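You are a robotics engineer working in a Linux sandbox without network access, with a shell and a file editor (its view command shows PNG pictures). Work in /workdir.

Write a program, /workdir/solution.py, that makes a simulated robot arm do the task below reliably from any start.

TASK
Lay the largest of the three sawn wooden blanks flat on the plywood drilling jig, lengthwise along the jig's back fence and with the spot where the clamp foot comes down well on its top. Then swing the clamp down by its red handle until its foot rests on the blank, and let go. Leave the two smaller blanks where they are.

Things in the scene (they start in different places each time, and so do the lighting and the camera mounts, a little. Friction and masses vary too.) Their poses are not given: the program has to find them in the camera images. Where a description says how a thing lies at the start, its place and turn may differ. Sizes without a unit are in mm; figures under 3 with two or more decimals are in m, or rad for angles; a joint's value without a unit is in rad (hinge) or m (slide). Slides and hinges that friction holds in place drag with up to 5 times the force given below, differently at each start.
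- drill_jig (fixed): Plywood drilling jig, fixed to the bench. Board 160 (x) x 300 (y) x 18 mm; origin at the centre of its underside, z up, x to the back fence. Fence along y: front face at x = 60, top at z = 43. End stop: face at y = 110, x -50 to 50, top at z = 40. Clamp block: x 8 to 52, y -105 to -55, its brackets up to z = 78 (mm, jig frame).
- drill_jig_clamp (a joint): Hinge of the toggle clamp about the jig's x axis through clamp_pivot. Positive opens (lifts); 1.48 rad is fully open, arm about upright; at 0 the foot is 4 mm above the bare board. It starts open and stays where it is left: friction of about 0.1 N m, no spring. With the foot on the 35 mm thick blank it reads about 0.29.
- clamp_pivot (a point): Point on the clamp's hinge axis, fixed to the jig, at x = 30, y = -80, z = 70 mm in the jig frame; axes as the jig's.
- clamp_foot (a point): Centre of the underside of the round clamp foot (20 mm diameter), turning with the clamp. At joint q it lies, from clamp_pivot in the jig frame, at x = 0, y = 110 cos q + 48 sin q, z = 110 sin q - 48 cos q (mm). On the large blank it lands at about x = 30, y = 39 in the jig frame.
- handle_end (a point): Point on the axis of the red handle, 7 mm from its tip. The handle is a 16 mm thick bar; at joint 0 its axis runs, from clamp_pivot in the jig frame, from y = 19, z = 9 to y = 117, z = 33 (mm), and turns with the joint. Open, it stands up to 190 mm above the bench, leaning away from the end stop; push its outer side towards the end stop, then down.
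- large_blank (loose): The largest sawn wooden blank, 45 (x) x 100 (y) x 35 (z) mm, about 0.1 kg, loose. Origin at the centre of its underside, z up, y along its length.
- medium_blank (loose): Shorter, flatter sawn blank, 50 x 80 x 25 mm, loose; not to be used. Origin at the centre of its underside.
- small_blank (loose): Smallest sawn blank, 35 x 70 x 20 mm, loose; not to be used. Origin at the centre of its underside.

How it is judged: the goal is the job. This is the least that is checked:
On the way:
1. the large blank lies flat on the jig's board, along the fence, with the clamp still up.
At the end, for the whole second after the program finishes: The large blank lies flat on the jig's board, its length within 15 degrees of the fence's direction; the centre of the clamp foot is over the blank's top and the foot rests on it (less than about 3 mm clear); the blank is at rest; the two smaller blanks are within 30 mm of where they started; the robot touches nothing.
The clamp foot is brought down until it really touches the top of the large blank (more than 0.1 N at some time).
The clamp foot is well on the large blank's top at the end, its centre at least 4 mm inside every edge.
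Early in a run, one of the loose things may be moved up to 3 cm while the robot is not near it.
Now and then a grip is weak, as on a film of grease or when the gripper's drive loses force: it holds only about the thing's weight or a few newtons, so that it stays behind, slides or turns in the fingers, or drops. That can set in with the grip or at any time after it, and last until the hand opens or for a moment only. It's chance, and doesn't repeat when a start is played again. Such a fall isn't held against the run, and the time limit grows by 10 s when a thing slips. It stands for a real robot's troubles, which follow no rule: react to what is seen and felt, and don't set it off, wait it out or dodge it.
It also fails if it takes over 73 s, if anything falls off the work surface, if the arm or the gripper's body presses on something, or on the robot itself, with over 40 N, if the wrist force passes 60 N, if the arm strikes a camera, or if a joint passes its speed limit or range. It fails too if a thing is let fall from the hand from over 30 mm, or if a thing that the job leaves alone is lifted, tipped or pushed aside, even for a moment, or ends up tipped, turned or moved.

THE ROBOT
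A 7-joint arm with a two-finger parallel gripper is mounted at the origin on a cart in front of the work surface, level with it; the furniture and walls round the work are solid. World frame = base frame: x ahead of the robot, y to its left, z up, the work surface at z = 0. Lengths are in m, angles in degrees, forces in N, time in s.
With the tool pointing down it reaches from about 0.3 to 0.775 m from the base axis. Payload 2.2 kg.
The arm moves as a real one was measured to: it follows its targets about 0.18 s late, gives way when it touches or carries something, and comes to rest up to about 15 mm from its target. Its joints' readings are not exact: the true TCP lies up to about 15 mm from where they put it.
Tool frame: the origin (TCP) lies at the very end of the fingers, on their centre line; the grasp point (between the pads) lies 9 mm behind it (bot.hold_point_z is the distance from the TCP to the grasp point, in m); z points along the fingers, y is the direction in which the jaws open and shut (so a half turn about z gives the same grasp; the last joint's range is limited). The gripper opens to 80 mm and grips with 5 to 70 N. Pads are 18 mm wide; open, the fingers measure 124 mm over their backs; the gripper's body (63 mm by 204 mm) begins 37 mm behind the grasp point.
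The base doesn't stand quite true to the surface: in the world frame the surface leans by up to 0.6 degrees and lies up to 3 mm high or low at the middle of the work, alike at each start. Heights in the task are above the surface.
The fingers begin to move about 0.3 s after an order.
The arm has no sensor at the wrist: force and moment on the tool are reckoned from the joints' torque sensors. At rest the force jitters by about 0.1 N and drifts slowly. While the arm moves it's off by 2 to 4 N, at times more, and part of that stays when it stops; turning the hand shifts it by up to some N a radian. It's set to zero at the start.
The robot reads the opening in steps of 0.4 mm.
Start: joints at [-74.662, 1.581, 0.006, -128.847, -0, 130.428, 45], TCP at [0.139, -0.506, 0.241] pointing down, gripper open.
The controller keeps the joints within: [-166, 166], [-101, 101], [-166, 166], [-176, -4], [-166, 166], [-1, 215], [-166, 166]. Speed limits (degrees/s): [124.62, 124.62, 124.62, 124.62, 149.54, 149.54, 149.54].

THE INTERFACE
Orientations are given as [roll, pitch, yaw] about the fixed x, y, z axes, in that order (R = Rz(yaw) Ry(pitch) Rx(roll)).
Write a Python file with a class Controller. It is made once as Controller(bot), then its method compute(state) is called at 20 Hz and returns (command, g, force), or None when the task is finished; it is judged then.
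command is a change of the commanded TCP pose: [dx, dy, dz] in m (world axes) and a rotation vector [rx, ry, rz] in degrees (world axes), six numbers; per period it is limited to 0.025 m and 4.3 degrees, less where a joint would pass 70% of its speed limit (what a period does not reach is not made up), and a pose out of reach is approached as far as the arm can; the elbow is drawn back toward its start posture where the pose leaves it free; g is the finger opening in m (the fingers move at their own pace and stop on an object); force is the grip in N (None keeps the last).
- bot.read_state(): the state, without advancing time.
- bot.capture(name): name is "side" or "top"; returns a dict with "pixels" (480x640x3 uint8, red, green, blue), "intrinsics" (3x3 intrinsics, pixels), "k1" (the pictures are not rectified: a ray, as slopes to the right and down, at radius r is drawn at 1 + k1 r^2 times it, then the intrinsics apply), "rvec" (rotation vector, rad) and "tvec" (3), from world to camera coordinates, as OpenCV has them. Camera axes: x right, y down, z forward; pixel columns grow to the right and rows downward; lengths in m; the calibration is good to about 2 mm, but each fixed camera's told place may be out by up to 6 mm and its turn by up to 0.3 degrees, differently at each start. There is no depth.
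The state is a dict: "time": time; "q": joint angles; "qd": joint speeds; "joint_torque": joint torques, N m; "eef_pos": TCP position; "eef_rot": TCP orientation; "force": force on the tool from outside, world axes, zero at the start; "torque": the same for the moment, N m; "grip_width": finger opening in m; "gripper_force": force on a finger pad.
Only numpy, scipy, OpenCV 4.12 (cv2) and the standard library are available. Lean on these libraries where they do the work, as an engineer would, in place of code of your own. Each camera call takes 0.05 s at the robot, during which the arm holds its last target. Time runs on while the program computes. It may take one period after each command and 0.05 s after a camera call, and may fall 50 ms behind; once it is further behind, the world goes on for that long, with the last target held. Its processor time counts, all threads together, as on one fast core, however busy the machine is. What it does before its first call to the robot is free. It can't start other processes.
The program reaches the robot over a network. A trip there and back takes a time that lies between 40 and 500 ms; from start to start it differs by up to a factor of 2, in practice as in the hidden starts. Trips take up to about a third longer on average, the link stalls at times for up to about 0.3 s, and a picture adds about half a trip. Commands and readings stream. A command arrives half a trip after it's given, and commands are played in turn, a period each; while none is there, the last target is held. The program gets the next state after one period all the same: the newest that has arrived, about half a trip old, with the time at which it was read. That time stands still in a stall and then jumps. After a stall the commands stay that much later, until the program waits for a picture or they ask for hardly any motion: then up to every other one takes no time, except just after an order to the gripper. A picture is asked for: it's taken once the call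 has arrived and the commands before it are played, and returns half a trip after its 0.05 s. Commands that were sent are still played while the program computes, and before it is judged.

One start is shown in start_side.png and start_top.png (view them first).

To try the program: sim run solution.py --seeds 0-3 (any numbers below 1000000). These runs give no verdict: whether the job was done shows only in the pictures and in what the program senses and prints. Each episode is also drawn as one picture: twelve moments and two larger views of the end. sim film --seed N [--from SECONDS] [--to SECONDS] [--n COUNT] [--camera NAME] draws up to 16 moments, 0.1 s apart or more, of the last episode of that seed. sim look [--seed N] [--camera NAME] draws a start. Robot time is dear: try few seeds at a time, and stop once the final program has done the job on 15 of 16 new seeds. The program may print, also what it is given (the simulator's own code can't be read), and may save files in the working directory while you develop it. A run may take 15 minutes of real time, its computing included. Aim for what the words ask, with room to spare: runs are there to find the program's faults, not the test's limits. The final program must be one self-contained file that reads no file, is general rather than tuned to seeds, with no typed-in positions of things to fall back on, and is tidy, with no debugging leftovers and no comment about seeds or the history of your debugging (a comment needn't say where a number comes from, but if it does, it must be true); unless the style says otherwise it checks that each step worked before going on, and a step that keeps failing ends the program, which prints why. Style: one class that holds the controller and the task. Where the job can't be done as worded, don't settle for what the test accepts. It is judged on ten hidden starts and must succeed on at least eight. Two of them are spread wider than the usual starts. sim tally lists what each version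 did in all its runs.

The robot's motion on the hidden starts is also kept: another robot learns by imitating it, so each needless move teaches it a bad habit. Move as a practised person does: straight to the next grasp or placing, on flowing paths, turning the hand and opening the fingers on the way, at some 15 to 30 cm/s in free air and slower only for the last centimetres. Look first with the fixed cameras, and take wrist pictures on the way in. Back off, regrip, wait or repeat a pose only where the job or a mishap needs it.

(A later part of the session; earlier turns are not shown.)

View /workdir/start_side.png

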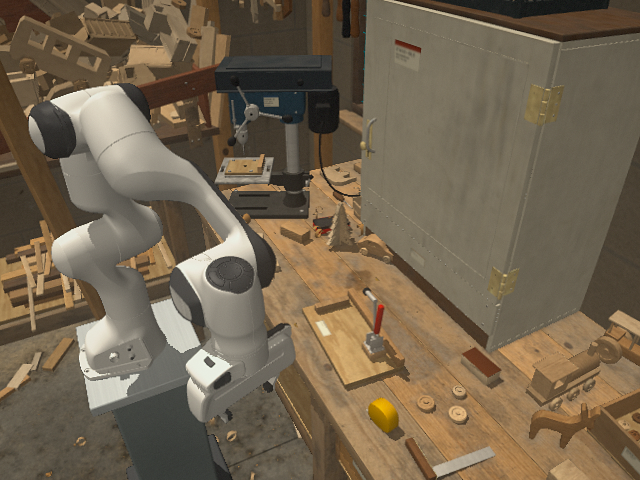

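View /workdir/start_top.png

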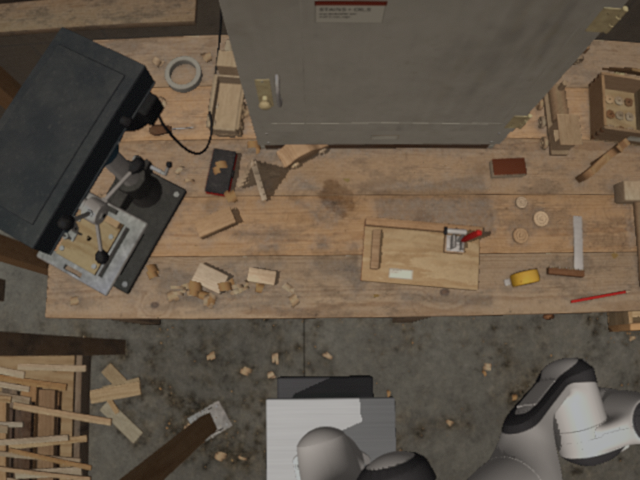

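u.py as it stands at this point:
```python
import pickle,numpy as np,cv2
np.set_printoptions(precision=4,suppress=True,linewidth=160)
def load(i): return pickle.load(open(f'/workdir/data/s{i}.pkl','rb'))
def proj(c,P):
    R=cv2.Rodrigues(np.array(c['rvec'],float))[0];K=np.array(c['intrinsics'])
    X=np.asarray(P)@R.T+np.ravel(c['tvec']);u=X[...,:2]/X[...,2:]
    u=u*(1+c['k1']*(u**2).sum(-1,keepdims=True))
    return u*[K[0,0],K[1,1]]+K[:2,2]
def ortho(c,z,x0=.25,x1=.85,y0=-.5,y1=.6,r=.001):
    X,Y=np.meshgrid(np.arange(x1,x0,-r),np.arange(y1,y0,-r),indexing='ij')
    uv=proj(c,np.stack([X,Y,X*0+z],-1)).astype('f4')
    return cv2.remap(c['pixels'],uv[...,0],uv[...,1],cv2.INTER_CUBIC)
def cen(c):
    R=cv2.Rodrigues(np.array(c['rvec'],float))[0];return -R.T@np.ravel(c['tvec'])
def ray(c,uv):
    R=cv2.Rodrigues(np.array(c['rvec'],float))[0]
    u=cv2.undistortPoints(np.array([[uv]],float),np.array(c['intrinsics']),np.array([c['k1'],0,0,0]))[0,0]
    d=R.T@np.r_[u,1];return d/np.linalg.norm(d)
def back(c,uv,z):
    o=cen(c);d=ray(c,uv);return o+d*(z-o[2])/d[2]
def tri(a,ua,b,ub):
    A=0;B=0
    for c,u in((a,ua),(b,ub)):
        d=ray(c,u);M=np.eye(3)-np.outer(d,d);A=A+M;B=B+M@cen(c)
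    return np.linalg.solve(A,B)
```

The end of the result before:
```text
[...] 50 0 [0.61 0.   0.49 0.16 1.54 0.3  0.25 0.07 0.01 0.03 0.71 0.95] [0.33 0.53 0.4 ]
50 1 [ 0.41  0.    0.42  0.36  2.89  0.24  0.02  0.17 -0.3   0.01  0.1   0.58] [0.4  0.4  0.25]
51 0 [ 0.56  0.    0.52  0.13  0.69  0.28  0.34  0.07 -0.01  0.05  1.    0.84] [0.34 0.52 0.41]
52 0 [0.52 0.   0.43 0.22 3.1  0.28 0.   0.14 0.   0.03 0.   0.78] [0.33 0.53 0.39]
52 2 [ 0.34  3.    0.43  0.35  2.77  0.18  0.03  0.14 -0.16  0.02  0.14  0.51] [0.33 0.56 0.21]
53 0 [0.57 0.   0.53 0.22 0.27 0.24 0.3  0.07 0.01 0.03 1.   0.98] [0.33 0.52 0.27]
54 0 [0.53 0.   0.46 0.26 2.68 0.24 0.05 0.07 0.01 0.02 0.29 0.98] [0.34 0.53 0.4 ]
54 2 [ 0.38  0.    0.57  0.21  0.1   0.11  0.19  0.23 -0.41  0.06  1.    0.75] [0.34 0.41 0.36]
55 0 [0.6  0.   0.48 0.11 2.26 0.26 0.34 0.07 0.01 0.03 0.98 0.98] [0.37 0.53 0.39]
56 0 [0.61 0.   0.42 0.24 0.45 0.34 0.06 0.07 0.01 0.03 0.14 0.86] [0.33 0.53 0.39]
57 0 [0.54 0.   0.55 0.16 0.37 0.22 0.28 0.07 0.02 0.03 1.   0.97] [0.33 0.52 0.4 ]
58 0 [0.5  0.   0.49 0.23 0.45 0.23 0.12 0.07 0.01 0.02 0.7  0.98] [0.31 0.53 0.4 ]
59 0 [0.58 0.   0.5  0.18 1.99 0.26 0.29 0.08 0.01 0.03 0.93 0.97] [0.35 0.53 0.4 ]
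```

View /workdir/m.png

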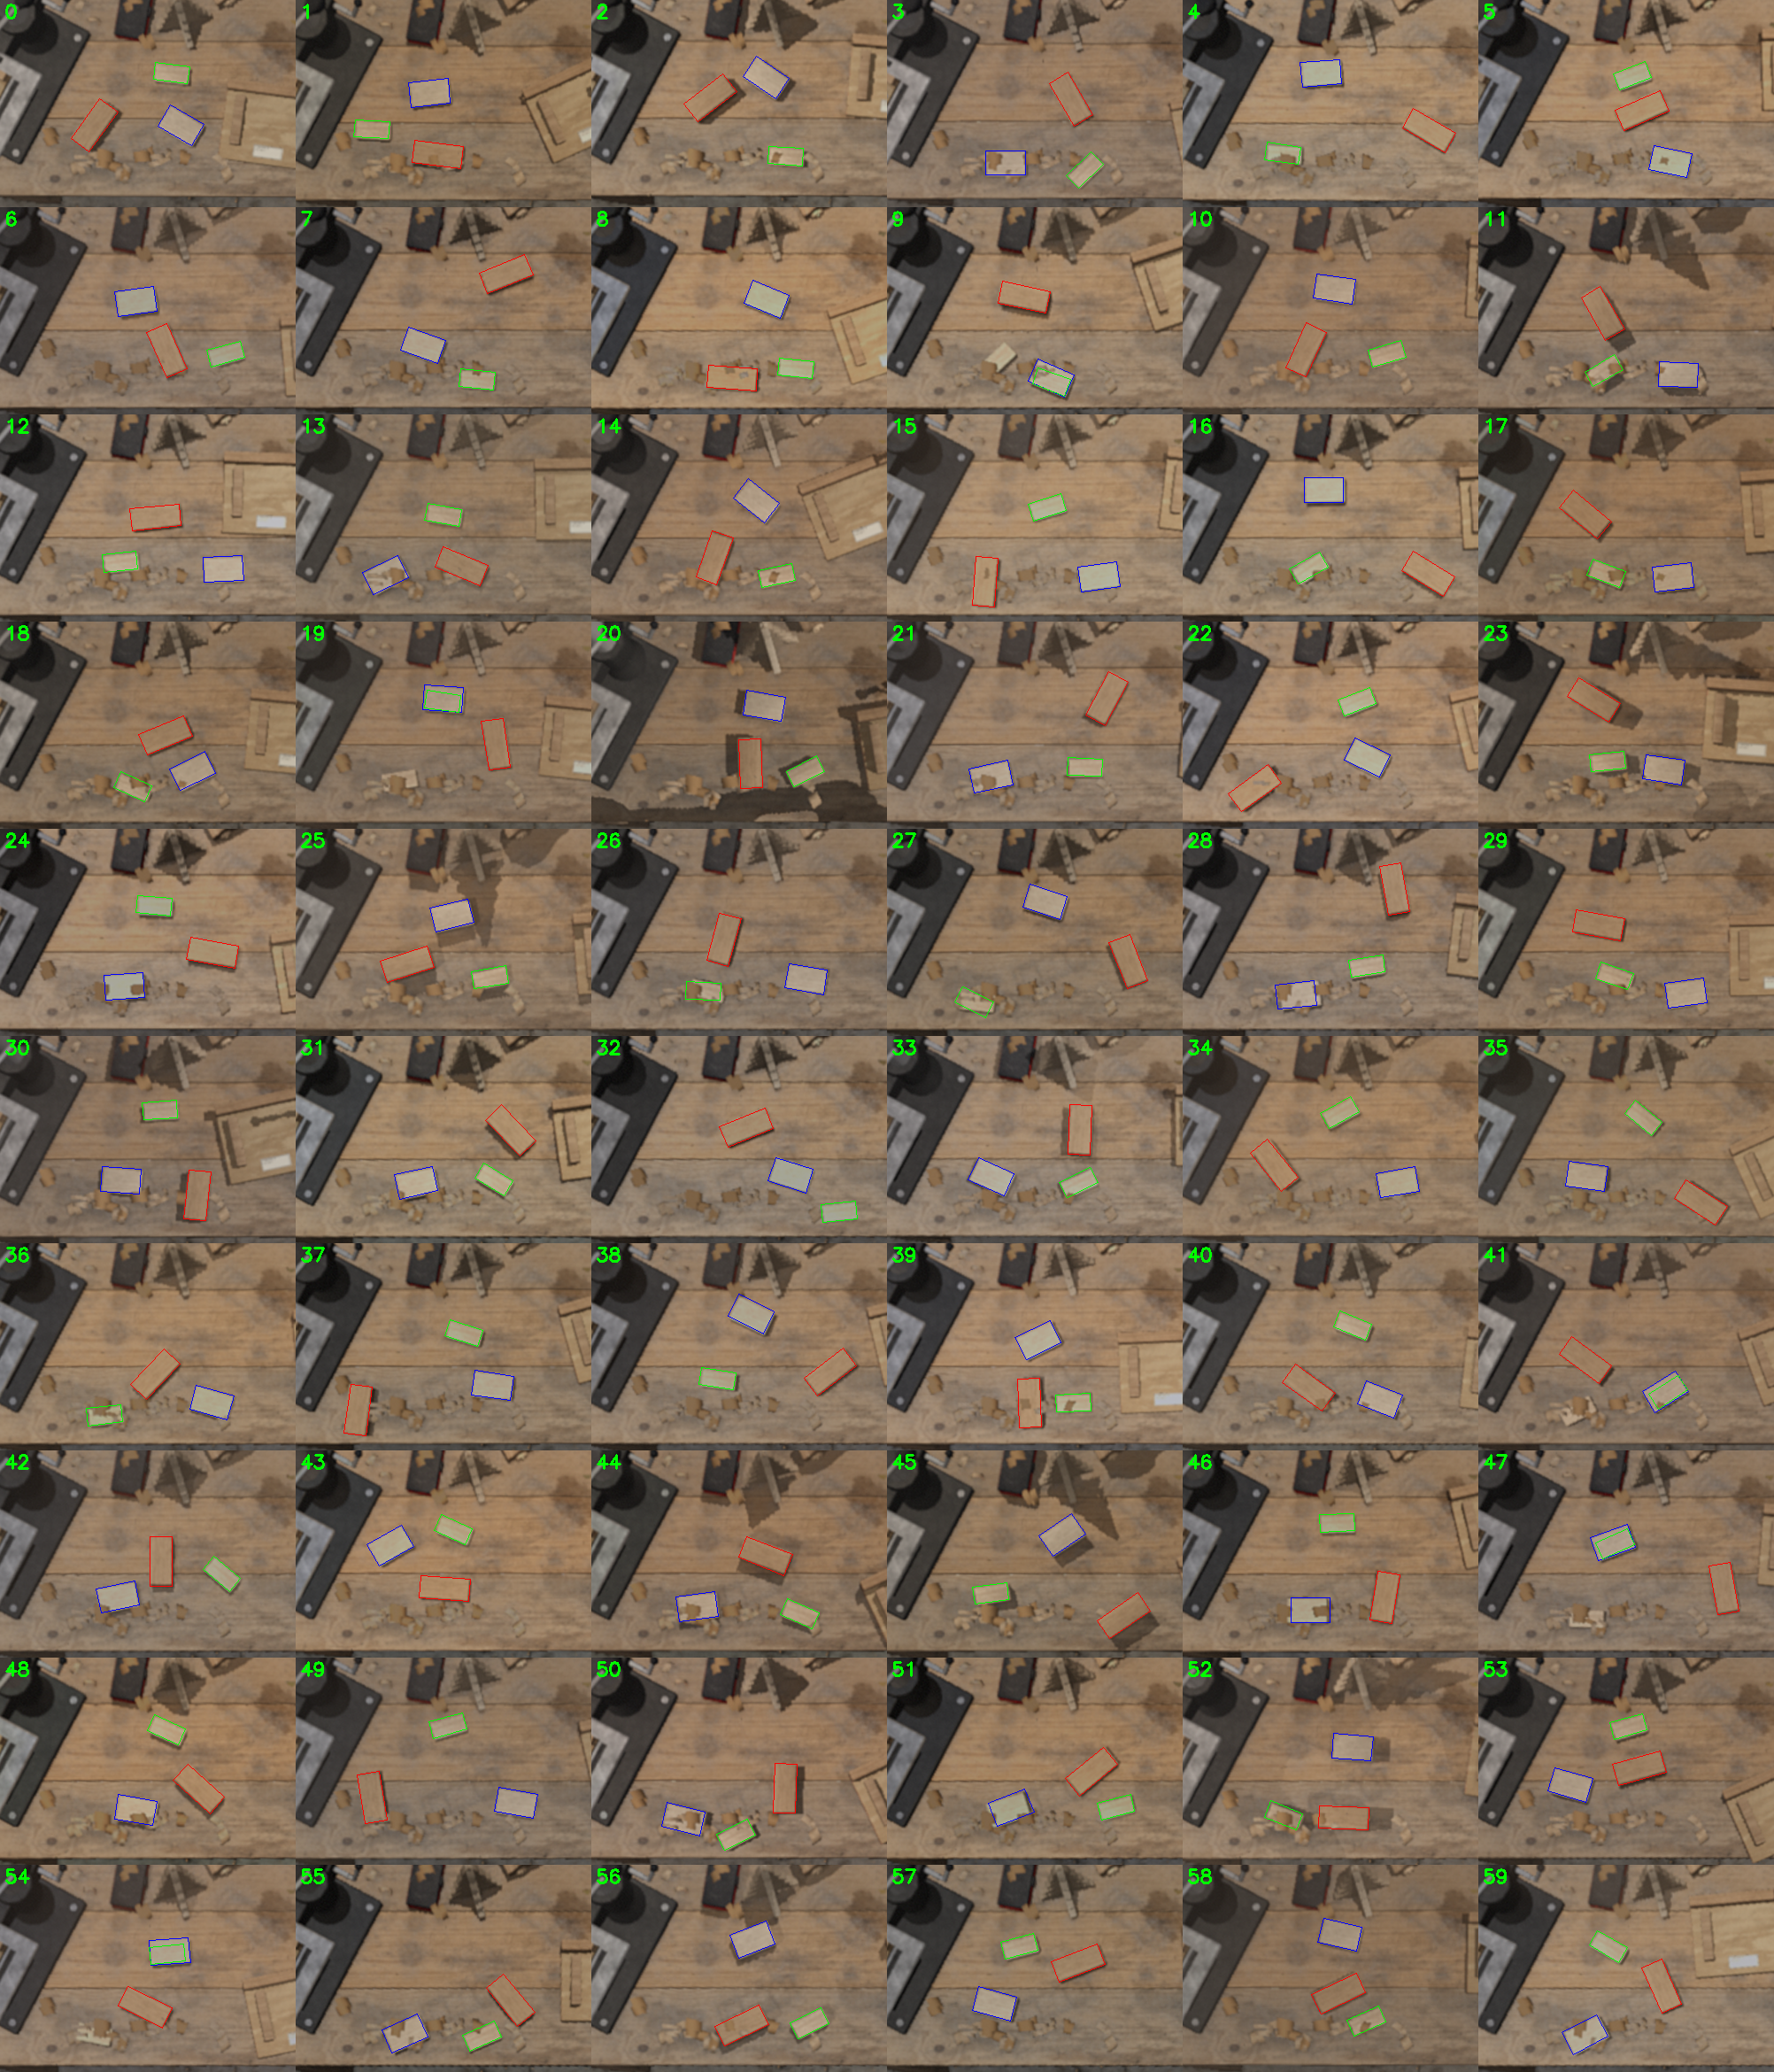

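```bash
cd /workdir; cat vis.py > probe.py; cat >> probe.py <<'E'
import pickle
class Controller(V):
    def __init__(s,bot):
        s.bot=bot; st=bot.read_state(); s.cmd=np.r_[st['eef_pos'],np.radians(st['eef_rot'][2])]; s.g=.08; s.log=[]; s.shots=[]; s.gen=s.run()
    def compute(s,st):
        s.st=st; t=next(s.gen,None)
        if t is None: return None
        s.log.append((st,t)); d=t-s.cmd; s.cmd=t
        return np.r_[d[:3],0,0,np.degrees(d[3])],s.g,20
    def snap(s):
        d={n:s.bot.capture(n) for n in('top','side')}; d['st']=s.bot.read_state(); s.shots.append(d); return d
    def go(s,p,T):
        cy=lambda p:np.r_[np.hypot(*p[:2]),np.arctan2(p[1],p[0]),p[2:]]
        a,b=cy(s.cmd),cy(np.array(p))
        for u in np.linspace(0,1,int(T*20)+1)[1:]:
            c=a+(b-a)*(3*u*u-2*u**3); yield np.r_[c[0]*np.cos(c[1]),c[0]*np.sin(c[1]),c[2:]]
    def hold(s,n):
        for i in range(n): yield s.cmd
    def run(s):
        s.snap()
        yield from s.go([.52,.15,.24,.5],3)
        for p,T in(([.50,.3,.075,.8],1.5),([.43,.24,.075,1.6],1.2),([.55,.17,.075,2.4],1.2),([.55,.17,.06,2.4],.6),([.555,.175,.06,2.4],.4)):
            yield from s.go(p,T); yield from s.hold(14); s.snap()
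        s.g=.045
        yield from s.go([.53,.08,.1,1.6],1.2); yield from s.hold(14); s.snap()
        pickle.dump((s.log,s.shots),open('/workdir/data/probe%d.pkl'%(abs(s.shots[0]['top']['tvec'][0])*1e5),'wb'))
E
sim run probe.py --seeds 2-3; ls data/probe*; python3 -c "
from u import *;import glob
rows=[]
for f in sorted(glob.glob('data/probe*')):
    log,sh=pickle.load(open(f,'rb'))
    for i,(st,t) in enumerate(log):
        if i%4==0: print(i,round(st['time'],2),t.round(3),((st['eef_pos']-t[:3])*1e3).round(1),(st['eef_rot']-[0,0,np.degrees(t[3])]).round(1),st['force'].round(1),st['grip_width'])
    for n in('top','side'):
        r=[]
        for k in(1,2,3,6):
            d=sh[k];c=d[n];p=d['st']['eef_pos'];h=80 if n=='top' else 50;u=proj(c,p+[0,0,.15 if n=='top' else .03]).astype(int)-h;z=240/h
            im=cv2.resize(c['pixels'][u[1]:u[1]+2*h,u[0]:u[0]+2*h,::-1],(480,480),interpolation=cv2.INTER_CUBIC)
            for dz in(0,.29): cv2.circle(im,((proj(c,p+[0,0,dz])-u+.5)*z).astype(int),3,(0,255,0),-1)
            r.append(im)
        rows.append(np.hstack(r))
cv2.imwrite('m.png',np.vstack(rows))
"
```

View /workdir/m.png

```text
seed 2: ran (17.81 s)
  peaks (forces smoothed over 0.04 s; joint_speed as a share of its limit): {'wrist_N': 0.88, 'joint_speed': 0.47}
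seed 3: ran (18.57 s)
  peaks (forces smoothed over 0.04 s; joint_speed as a share of its limit): {'wrist_N': 0.87, 'joint_speed': 0.47}
seed 2 drawn, picture: /workdir/pics/film_8_2.png
seed 3 drawn, picture: /workdir/pics/film_8_3.png
2 run
data/probe3948.pkl
data/probe4666.pkl
0 0.0 [ 0.14  -0.506  0.242 -1.301] [-0.7 -0.2  0. ] [-180.    -0.1   -0.1] [0. 0. 0.] 0.080678
4 0.66 [ 0.155 -0.502  0.242 -1.267] [-15.8  -4.3   0. ] [-180.    -0.1   -2. ] [-0.  -0.1  0.1] 0.080678
8 0.85 [ 0.187 -0.492  0.242 -1.193] [-46.9 -14.4   0.1] [-180.    -0.1   -6.1] [-1.2 -0.4 -0.3] 0.080678
12 1.06 [ 0.233 -0.473  0.242 -1.086] [-76.2 -28.5   0.3] [-180.    -0.1  -10.4] [-0.6 -1.5 -2.6] 0.079924
16 1.25 [ 0.288 -0.443  0.242 -0.951] [-97.9 -46.8   0.4] [-179.9   -0.1  -14.3] [-2.3 -2.  -2.1] 0.079924
20 1.45 [ 0.347 -0.4    0.242 -0.795] [-108.3  -67.6    0.7] [-179.9   -0.1  -17.5] [-0.7 -1.6 -1.9] 0.079924
24 1.65 [ 0.404 -0.345  0.241 -0.625] [-109.4  -89.8    0.9] [-179.8   -0.1  -19.8] [-2.9 -1.1 -3.1] 0.079924
28 1.85 [ 0.454 -0.279  0.241 -0.447] [-101.8 -110.9    1.3] [-179.7   -0.1  -21.2] [-0.1 -3.1 -2.2] 0.079924
32 2.06 [ 0.494 -0.205  0.241 -0.267] [ -84.3 -125.     1.6] [-179.6   -0.2  -21.5] [-0.1 -1.1 -4. ] 0.079924
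36 2.25 [ 0.521 -0.127  0.241 -0.092] [ -65.4 -138.     1.7] [-179.7   -0.2  -21.7] [-2.2 -0.3 -2.3] 0.079924
40 2.46 [ 0.535 -0.051  0.24   0.072] [ -40.7 -136.5    1.6] [-179.7   -0.2  -20.5] [-0.3 -1.8 -3.7] 0.079924
44 2.66 [0.538 0.018 0.24  0.218] [ -19.7 -128.6    1.4] [-179.8   -0.2  -18.9] [-2.9 -2.  -2.6] 0.079924
48 2.83 [0.534 0.076 0.24  0.34 ] [  -4.7 -121.     1.3] [-179.8   -0.3  -17.7] [-0.9 -2.3 -1.1] 0.079924
52 3.06 [0.527 0.119 0.24  0.432] [  4.8 -88.4   1.3] [-179.9   -0.3  -13.6] [-1.1 -0.9 -2.9] 0.079924
56 3.26 [0.522 0.144 0.24  0.487] [  5.7 -59.1   1.2] [-179.9   -0.3  -10. ] [-1.4 -3.  -2.3] 0.079924
60 3.45 [0.52  0.15  0.239 0.501] [  0.3 -27.2   1.7] [-180.    -0.3   -5.9] [-2.7 -2.3 -2.3] 0.079924
64 3.65 [0.52  0.161 0.228 0.522] [ -5.7 -13.2  13.4] [-180.    -0.3   -4. ] [-3.3 -1.7 -2.4] 0.079924
68 3.83 [0.519 0.182 0.204 0.565] [ -6.7 -28.5  36.1] [180.   -0.3  -5.4] [-3.4 -1.6 -2.5] 0.079924
72 4.06 [0.517 0.209 0.174 0.62 ] [ -5.  -47.8  55.8] [180.  -0.  -7.] [-3.1 -1.6 -1.3] 0.079924
76 4.25 [0.513 0.239 0.141 0.68 ] [ -2.5 -57.8  66.4] [-179.9   -0.    -7.2] [-2.3 -1.4 -0.8] 0.079924
80 4.44 [0.508 0.267 0.111 0.735] [ -0.3 -60.1  67.5] [-179.7    0.    -6.5] [-3.7 -2.4 -0.2] 0.079924
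84 4.65 [0.503 0.289 0.087 0.778] [  0.1 -51.1  57. ] [-179.5    0.1   -5.1] [-3.3 -0.  -1.5] 0.079924
88 4.84 [0.5   0.3   0.076 0.799] [ -2.3 -35.3  39.5] [-179.3    0.1   -3.3] [-3.   0.5 -0.3] 0.079924
92 5.06 [0.5   0.3   0.075 0.8  ] [ -7.3 -13.   14.4] [-179.1    0.2   -0.9] [-1.7 -1.5 -3. ] 0.079924
96 5.26 [0.5   0.3   0.075 0.8  ] [-8.6 -3.2  2.6] [-179.1    0.3    0.1] [-1.7 -0.4 -3.6] 0.079924
100 5.46 [0.5   0.3   0.075 0.8  ] [-6.1 -3.2  1.6] [-179.7    0.3    0.2] [-1.3 -0.9 -2.8] 0.079924
104 5.65 [0.5   0.3   0.075 0.804] [-3.9 -3.9  1.4] [179.8   0.4  -0. ] [-0.8 -0.6 -3.4] 0.079924
108 6.42 [0.492 0.293 0.075 0.89 ] [4.  3.  0.3] [179.4   0.5  -5.2] [-0.4 -0.4 -2.8] 0.079924
112 6.61 [0.478 0.281 0.075 1.053] [18.1 15.5  0.1] [179.4   0.5 -14.2] [-0.3  0.1 -2.3] 0.079924
116 6.81 [0.461 0.266 0.075 1.25 ] [33.8 29.3 -1.4] [179.4   0.6 -20.7] [-1.  -0.  -1.6] 0.079924
120 7.01 [0.445 0.252 0.075 1.436] [39.6 34.6 -6.3] [179.7   0.7 -22.5] [-2.4 -1.5 -1.8] 0.079924
124 7.22 [0.433 0.242 0.075 1.566] [35.4 28.4 -7.4] [-179.9    0.7  -19. ] [-0.3 -2.  -2.5] 0.079924
128 7.42 [0.43  0.24  0.075 1.6  ] [22.4 17.2 -6.5] [-179.7    0.6  -11. ] [-2.8 -2.4 -2.6] 0.079924
132 7.6 [0.43  0.24  0.075 1.6  ] [11.7  8.6 -5.6] [-179.7    0.6   -5.1] [-1.5 -3.6 -2.3] 0.079924
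136 7.81 [0.43  0.24  0.075 1.6  ] [ 6.3  5.2 -4.8] [-179.8    0.6   -2. ] [-1.4 -2.7 -2.5] 0.079924
140 8.01 [0.43  0.24  0.075 1.6  ] [ 5.4  4.4 -4.4] [-179.8    0.6   -1.1] [-1.1 -2.3 -2.4] 0.079924
144 8.79 [0.435 0.238 0.075 1.634] [ 0.5  5.7 -4.6] [-179.8    0.6   -2.9] [-1.4 -2.3 -2.8] 0.079924
148 9.01 [0.455 0.229 0.075 1.764] [-19.2  14.1  -4.6] [-179.8    0.6  -10.2] [-1.4 -2.2 -2.9] 0.079924
152 9.21 [0.483 0.214 0.075 1.95 ] [-44.9  24.4  -4.6] [-179.9    0.7  -18. ] [-3.4 -2.2 -2.5] 0.079924
156 9.4 [0.513 0.197 0.075 2.147] [-61.4  33.3  -0.5] [179.5   0.6 -22.5] [-3.7 -2.4 -3.5] 0.079924
160 9.59 [0.537 0.18  0.075 2.31 ] [-60.5  34.6   5.7] [179.    0.8 -22.5] [-3.  -2.1 -1.9] 0.079924
164 9.81 [0.549 0.17  0.075 2.396] [-41.5  22.7   6.4] [179.2   0.9 -16.1] [-1.5 -2.4 -2.3] 0.079924
168 10.01 [0.55  0.17  0.075 2.4  ] [-18.5   6.4   4.6] [179.4   0.8  -7.6] [-1.3 -2.6 -0.5] 0.079924
172 10.2 [0.55  0.17  0.075 2.4  ] [-6.6 -1.2  2.9] [179.5   0.7  -3.1] [-1.2 -3.2 -1.5] 0.079924
176 10.39 [0.55  0.17  0.075 2.4  ] [-4.5 -1.   2.1] [179.5   0.7  -1.7] [-2.  -3.3 -2.3] 0.079924
180 10.61 [0.55  0.17  0.075 2.4  ] [-4.4 -1.2  2.3] [179.6   0.8  -1.2] [-2.3 -2.9 -2. ] 0.079924
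184 11.45 [0.55  0.17  0.069 2.4  ] [-4.1 -1.3  7.1] [179.7   0.9  -1. ] [-2.2 -2.8 -2.3] 0.079924
188 11.64 [0.55  0.17  0.062 2.4  ] [-4.2 -1.5 13.8] [179.7   0.9  -1. ] [-2.2 -2.9 -2.1] 0.079924
192 11.84 [0.55 0.17 0.06 2.4 ] [-5.7 -2.1 12.6] [-179.9    0.7   -1. ] [-2.1 -3.1 -2.5] 0.079924
196 12.05 [0.55 0.17 0.06 2.4 ] [-7.  -2.3  5.9] [-179.5    0.5   -1. ] [-1.8 -2.8 -2.7] 0.079924
200 12.23 [0.55 0.17 0.06 2.4 ] [-6.8 -2.3  2.9] [-179.4    0.4   -1. ] [-1.5 -2.9 -2.8] 0.079924
204 12.45 [0.55 0.17 0.06 2.4 ] [-6.3 -2.1  3. ] [-179.4    0.4   -1. ] [-1.6 -3.  -2.6] 0.079924
208 13.21 [0.552 0.172 0.06  2.4  ] [-7.6 -3.5  2.8] [-179.4    0.4   -1. ] [-1.8 -2.6 -2.8] 0.079924
212 13.41 [0.555 0.175 0.06  2.4  ] [-10.7  -6.8   2.8] [-179.4    0.4   -1. ] [-1.8 -2.8 -3.2] 0.079924
216 13.61 [0.555 0.175 0.06  2.4  ] [-9.2 -5.3  3.8] [-179.6    0.5   -1. ] [-1.5 -2.6 -3.8] 0.079924
220 13.8 [0.555 0.175 0.06  2.4  ] [-6.7 -2.3  4.1] [-179.8    0.6   -1. ] [-2.1 -2.4 -2.6] 0.079924
224 14.01 [0.555 0.175 0.06  2.4  ] [-5.9 -1.6  3.4] [-179.8    0.6   -1. ] [-1.8 -2.3 -2.6] 0.079924
228 14.2 [0.555 0.174 0.06  2.396] [-5.6 -1.4  3.1] [-179.8    0.6   -0.8] [-1.9 -1.9 -2.7] 0.079924
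232 14.96 [0.553 0.164 0.064 2.31 ] [-3.6  9.3 -1.3] [-179.8    0.6    4.2] [-2.2 -1.9 -2.8] 0.079924
236 15.14 [0.549 0.144 0.073 2.147] [ 0.8 28.2 -9.5] [-179.8    0.5   13.1] [-2.2 -1.7 -2.6] 0.079924
240 15.35 [0.543 0.12  0.082 1.95 ] [  9.6  41.8 -19.7] [-179.9    0.2   20.9] [-1.8 -1.6 -2.2] 0.070122
244 15.57 [0.536 0.099 0.092 1.764] [ 21.2  42.2 -24.7] [179.8   0.3  22.2] [-0.6 -3.5 -3.6] 0.048633
248 15.76 [0.531 0.084 0.098 1.634] [ 24.1  34.  -22.3] [179.6   0.4  19.4] [ 2.2 -2.3 -2.6] 0.04524
252 15.97 [0.53 0.08 0.1  1.6 ] [ 19.1  15.2 -13.3] [179.5   0.5  10.8] [-0.4 -3.5 -0.1] 0.044863
256 16.17 [0.53 0.08 0.1  1.6 ] [13.1  1.3 -6. ] [179.5   0.5   4. ] [-2.3 -3.7 -2. ] 0.044863
260 16.35 [0.53 0.08 0.1  1.6 ] [ 9.9 -1.2 -3.7] [179.5   0.5   1.8] [-2.1 -3.2 -1.4] 0.044863
264 16.57 [0.53 0.08 0.1  1.6 ] [ 8.8 -1.4 -4. ] [179.5   0.5   1.2] [-2.3 -3.3 -1.4] 0.044863
0 0.0 [ 0.14  -0.506  0.242 -1.301] [-0.7 -0.2  0. ] [180.   -0.1  -0.1] [0. 0. 0.] 0.080678
4 0.56 [ 0.155 -0.502  0.242 -1.267] [-15.8  -4.3   0. ] [-180.    -0.1   -2. ] [ 0.1 -0.3 -0.1] 0.080678
8 0.78 [ 0.187 -0.492  0.242 -1.193] [-45.  -13.9   0.1] [-180.    -0.1   -5.9] [-0.8 -0.8  0.1] 0.080678
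12 0.97 [ 0.233 -0.473  0.242 -1.086] [-70.7 -26.7   0.3] [-180.    -0.1   -9.8] [-1.6 -0.8  1. ] 0.079924
16 1.17 [ 0.288 -0.443  0.242 -0.951] [-88.8 -43.1   0.4] [-179.9   -0.1  -13.2] [-1.5 -3.   1.9] 0.079924
20 1.37 [ 0.347 -0.4    0.242 -0.795] [-97.  -61.7   0.7] [-179.8   -0.1  -16.1] [ 0.3 -1.1  0. ] 0.079924
24 1.57 [ 0.404 -0.345  0.241 -0.625] [-97.3 -81.5   1. ] [-179.8   -0.1  -18.1] [-0.4 -2.1  0.2] 0.079924
28 1.77 [ 0.454 -0.279  0.241 -0.447] [-87.6 -97.6   1.3] [-179.7   -0.1  -18.9] [-0.9 -1.4 -1.5] 0.079924
32 1.97 [ 0.494 -0.205  0.241 -0.267] [ -76.8 -115.4    1.7] [-179.6   -0.2  -20. ] [0.5 0.3 0.4] 0.079924
36 2.17 [ 0.521 -0.127  0.241 -0.092] [ -56.8 -123.3    1.7] [-179.7   -0.2  -19.6] [ 0.5 -2.1  0.4] 0.079924
40 2.38 [ 0.535 -0.051  0.24   0.072] [ -35.8 -123.9    1.5] [-179.7   -0.2  -18.8] [ 0.2 -0.3  0.2] 0.079924
44 2.57 [0.538 0.018 0.24  0.218] [ -17.5 -119.     1.4] [-179.8   -0.2  -17.7] [ 0.1  0.9 -1.6] 0.079924
48 2.77 [0.534 0.076 0.24  0.34 ] [  -2.9 -100.3    1.3] [-179.8   -0.3  -15.2] [1.9 1.2 0.4] 0.079924
52 2.98 [0.527 0.119 0.24  0.432] [  4.3 -78.4   1.2] [-179.9   -0.3  -12.4] [ 0.4  0.4 -2.1] 0.079924
56 3.16 [0.522 0.144 0.24  0.487] [  5.1 -55.2   1.2] [-179.9   -0.3   -9.5] [0.7 0.7 0.4] 0.079924
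60 3.37 [0.52  0.15  0.239 0.501] [ -0.9 -21.9   1.7] [-180.    -0.3   -5.2] [1.4 1.  0.7] 0.079924
64 3.58 [0.52  0.161 0.228 0.522] [ -6.4 -10.7  13.4] [-180.    -0.3   -3.6] [0.6 0.3 1.3] 0.079924
68 3.77 [0.519 0.182 0.204 0.565] [ -6.9 -28.   35. ] [180.   -0.2  -5.2] [ 0.4 -0.9  2.5] 0.079924
72 3.98 [0.517 0.209 0.174 0.62 ] [ -5.1 -45.   52.8] [180.   -0.   -6.6] [ 0.1 -0.1  2.3] 0.079924
76 4.17 [0.513 0.239 0.141 0.68 ] [ -3.1 -52.6  60.4] [-179.9   -0.    -6.4] [-0.8 -0.8  2.2] 0.079924
80 4.36 [0.508 0.267 0.111 0.735] [ -1.  -55.3  62.1] [-179.7    0.    -5.8] [1.4 0.8 1.7] 0.079924
84 4.58 [0.503 0.289 0.087 0.778] [ -1.  -45.1  50.3] [-179.5    0.1   -4.4] [0.1 2.8 3.1] 0.079924
88 4.78 [0.5   0.3   0.076 0.799] [ -3.7 -29.2  32.7] [-179.3    0.2   -2.6] [ 1.5  1.  -0.5] 0.079924
92 4.97 [0.5   0.3   0.075 0.8  ] [ -7.7 -11.1  12.2] [-179.1    0.2   -0.7] [0.  0.7 0.2] 0.079924
96 5.17 [0.5   0.3   0.075 0.8  ] [-8.4 -2.9  2.1] [-179.2    0.3    0.1] [ 0.   1.1 -0.4] 0.079924
100 5.37 [0.5   0.3   0.075 0.8  ] [-5.7 -3.4  1.6] [-179.8    0.3    0.2] [-1.2  1.4  0.7] 0.079924
104 5.57 [0.5   0.3   0.075 0.804] [-3.8 -4.   1.3] [179.8   0.4  -0. ] [-1.5  1.5  0.8] 0.079924
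108 6.23 [0.492 0.293 0.075 0.89 ] [4.  3.  0.3] [179.4   0.5  -5.2] [-1.4  1.4  1.5] 0.079924
112 6.43 [0.478 0.281 0.075 1.053] [18.1 15.5  0.1] [179.4   0.5 -13.6] [-1.4  1.3  1.4] 0.079924
116 6.62 [0.461 0.266 0.075 1.25 ] [32.6 28.6 -2.3] [179.5   0.6 -19.4] [-1.8  1.9  0.9] 0.079924
120 6.83 [0.445 0.252 0.075 1.436] [36.7 31.6 -6.8] [179.8   0.8 -20.4] [-0.2  1.2  0.4] 0.079924
124 7.03 [0.433 0.242 0.075 1.566] [32.6 25.9 -7.3] [-179.9    0.7  -17.2] [-2.1  1.   0.9] 0.079924
128 7.23 [0.43  0.24  0.075 1.6  ] [20.  15.2 -6.4] [-179.7    0.6   -9.6] [-4.1  0.8  0.6] 0.079924
132 7.43 [0.43  0.24  0.075 1.6  ] [ 9.2  6.6 -5.5] [-179.7    0.6   -3.5] [-2.7  2.   0.2] 0.079924
136 7.62 [0.43  0.24  0.075 1.6  ] [ 5.6  4.6 -4.6] [-179.8    0.6   -1.6] [-3.5  1.6 -0.3] 0.079924
140 7.83 [0.43  0.24  0.075 1.6  ] [ 5.5  3.8 -4.4] [-179.8    0.6   -1.1] [-3.5  1.9 -0.8] 0.079924
144 8.48 [0.435 0.238 0.075 1.634] [ 0.5  5.7 -4.6] [-179.8    0.6   -2.9] [-3.2  1.3 -0.6] 0.079924
148 8.68 [0.455 0.229 0.075 1.764] [-19.1  14.   -4.6] [-179.8    0.6  -10. ] [-3.3  1.4 -0.5] 0.079924
152 8.89 [0.483 0.214 0.075 1.95 ] [-43.5  22.9  -4.4] [-179.9    0.7  -16.8] [-2.5  1.1 -0.8] 0.079924
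156 9.08 [0.513 0.197 0.075 2.147] [-56.6  30.5   1.2] [179.3   0.6 -20.6] [-3.1  1.7 -0.6] 0.079924
160 9.29 [0.537 0.18  0.075 2.31 ] [-52.   28.9   6.5] [179.    0.8 -19.4] [-2.8 -0.9 -0.8] 0.079924
164 9.49 [0.549 0.17  0.075 2.396] [-36.   18.8   6.1] [179.2   0.9 -14. ] [-3.7 -1.2  0.7] 0.079924
168 9.62 [0.55  0.17  0.075 2.4  ] [-21.8   8.7   4.9] [179.4   0.8  -8.8] [-3.9 -0.4  1.1] 0.079924
172 9.88 [0.55  0.17  0.075 2.4  ] [-5.6 -1.5  2.6] [179.5   0.7  -2.6] [-3.2 -0.2 -0.3] 0.079924
176 10.09 [0.55  0.17  0.075 2.4  ] [-4.4 -1.2  2.1] [179.5   0.7  -1.6] [-3.4 -0.5 -0.5] 0.079924
180 10.28 [0.55  0.17  0.075 2.4  ] [-4.4 -1.1  2.3] [179.6   0.7  -1.2] [-3.4 -0.5 -0.7] 0.079924
184 11.01 [0.55  0.17  0.069 2.4  ] [-4.2 -1.2  7.1] [179.7   0.9  -1. ] [-3.  -1.1 -0.7] 0.079924
188 11.21 [0.55  0.17  0.062 2.4  ] [-4.3 -1.6 13.6] [179.8   0.8  -1. ] [-2.8 -1.2 -0.3] 0.079924
192 11.41 [0.55 0.17 0.06 2.4 ] [-6.  -2.1 11.8] [-179.8    0.7   -1. ] [-3.  -1.3  0.6] 0.079924
196 11.62 [0.55 0.17 0.06 2.4 ] [-7.1 -2.3  5.3] [-179.5    0.5   -1. ] [-3.1 -1.  -0.5] 0.079924
200 11.82 [0.55 0.17 0.06 2.4 ] [-6.7 -2.3  2.8] [-179.4    0.4   -1. ] [-2.4 -1.6  0.1] 0.079924
204 12.01 [0.55 0.17 0.06 2.4 ] [-6.2 -2.1  3. ] [-179.5    0.4   -1. ] [-2.3 -1.7  0.4] 0.079924
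208 12.65 [0.552 0.172 0.06  2.4  ] [-7.6 -3.5  2.8] [-179.4    0.4   -1. ] [-2.3 -1.9  0.1] 0.079924
212 12.86 [0.555 0.175 0.06  2.4  ] [-10.6  -6.7   2.9] [-179.4    0.4   -1. ] [-2.4 -2.1  0.1] 0.079924
216 13.06 [0.555 0.175 0.06  2.4  ] [-8.7 -4.7  3.9] [-179.7    0.5   -1. ] [-2.  -1.9 -0.6] 0.079924
220 13.24 [0.555 0.175 0.06  2.4  ] [-6.5 -2.1  4. ] [-179.8    0.6   -1. ] [-2.9 -2.3 -0.2] 0.079924
224 13.46 [0.555 0.175 0.06  2.4  ] [-5.8 -1.7  3.3] [-179.8    0.6   -1. ] [-3.  -2.5  0.1] 0.079924
228 13.65 [0.555 0.174 0.06  2.396] [-5.6 -1.4  3.1] [-179.8    0.6   -0.8] [-2.9 -2.1  0.1] 0.079924
232 14.31 [0.553 0.164 0.064 2.31 ] [-3.6  9.3 -1.3] [-179.8    0.6    4.2] [-2.6 -2.  -0.1] 0.079924
236 14.51 [0.549 0.144 0.073 2.147] [ 1.2 26.9 -9.6] [-179.8    0.4   12.7] [-2.4 -1.2 -0.4] 0.079924
240 14.72 [0.543 0.12  0.082 1.95 ] [ 11.2  36.8 -19.3] [-180.     0.2   18.8] [-1.3 -0.1 -1.8] 0.065221
244 14.92 [0.536 0.099 0.092 1.764] [ 21.2  37.3 -23.1] [179.8   0.3  20.1] [-2.7  0.3 -0.9] 0.046748
248 15.12 [0.531 0.084 0.098 1.634] [ 22.9  28.6 -19.7] [179.6   0.4  17. ] [-4.5  1.6 -0.6] 0.044863
252 15.32 [0.53 0.08 0.1  1.6 ] [ 17.9  12.3 -11.8] [179.5   0.5   9.4] [-2.5  1.8 -0.1] 0.044863
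256 15.51 [0.53 0.08 0.1  1.6 ] [12.5  0.5 -5.5] [179.4   0.5   3.4] [-2.   2.3  2. ] 0.044863
260 15.71 [0.53 0.08 0.1  1.6 ] [ 9.5 -1.2 -3.6] [179.5   0.5   1.6] [-2.1  1.8  1.5] 0.044863
264 15.9 [0.53 0.08 0.1  1.6 ] [ 8.8 -1.3 -4. ] [179.5   0.5   1.1] [-2.3  2.6  1.3] 0.044863
```

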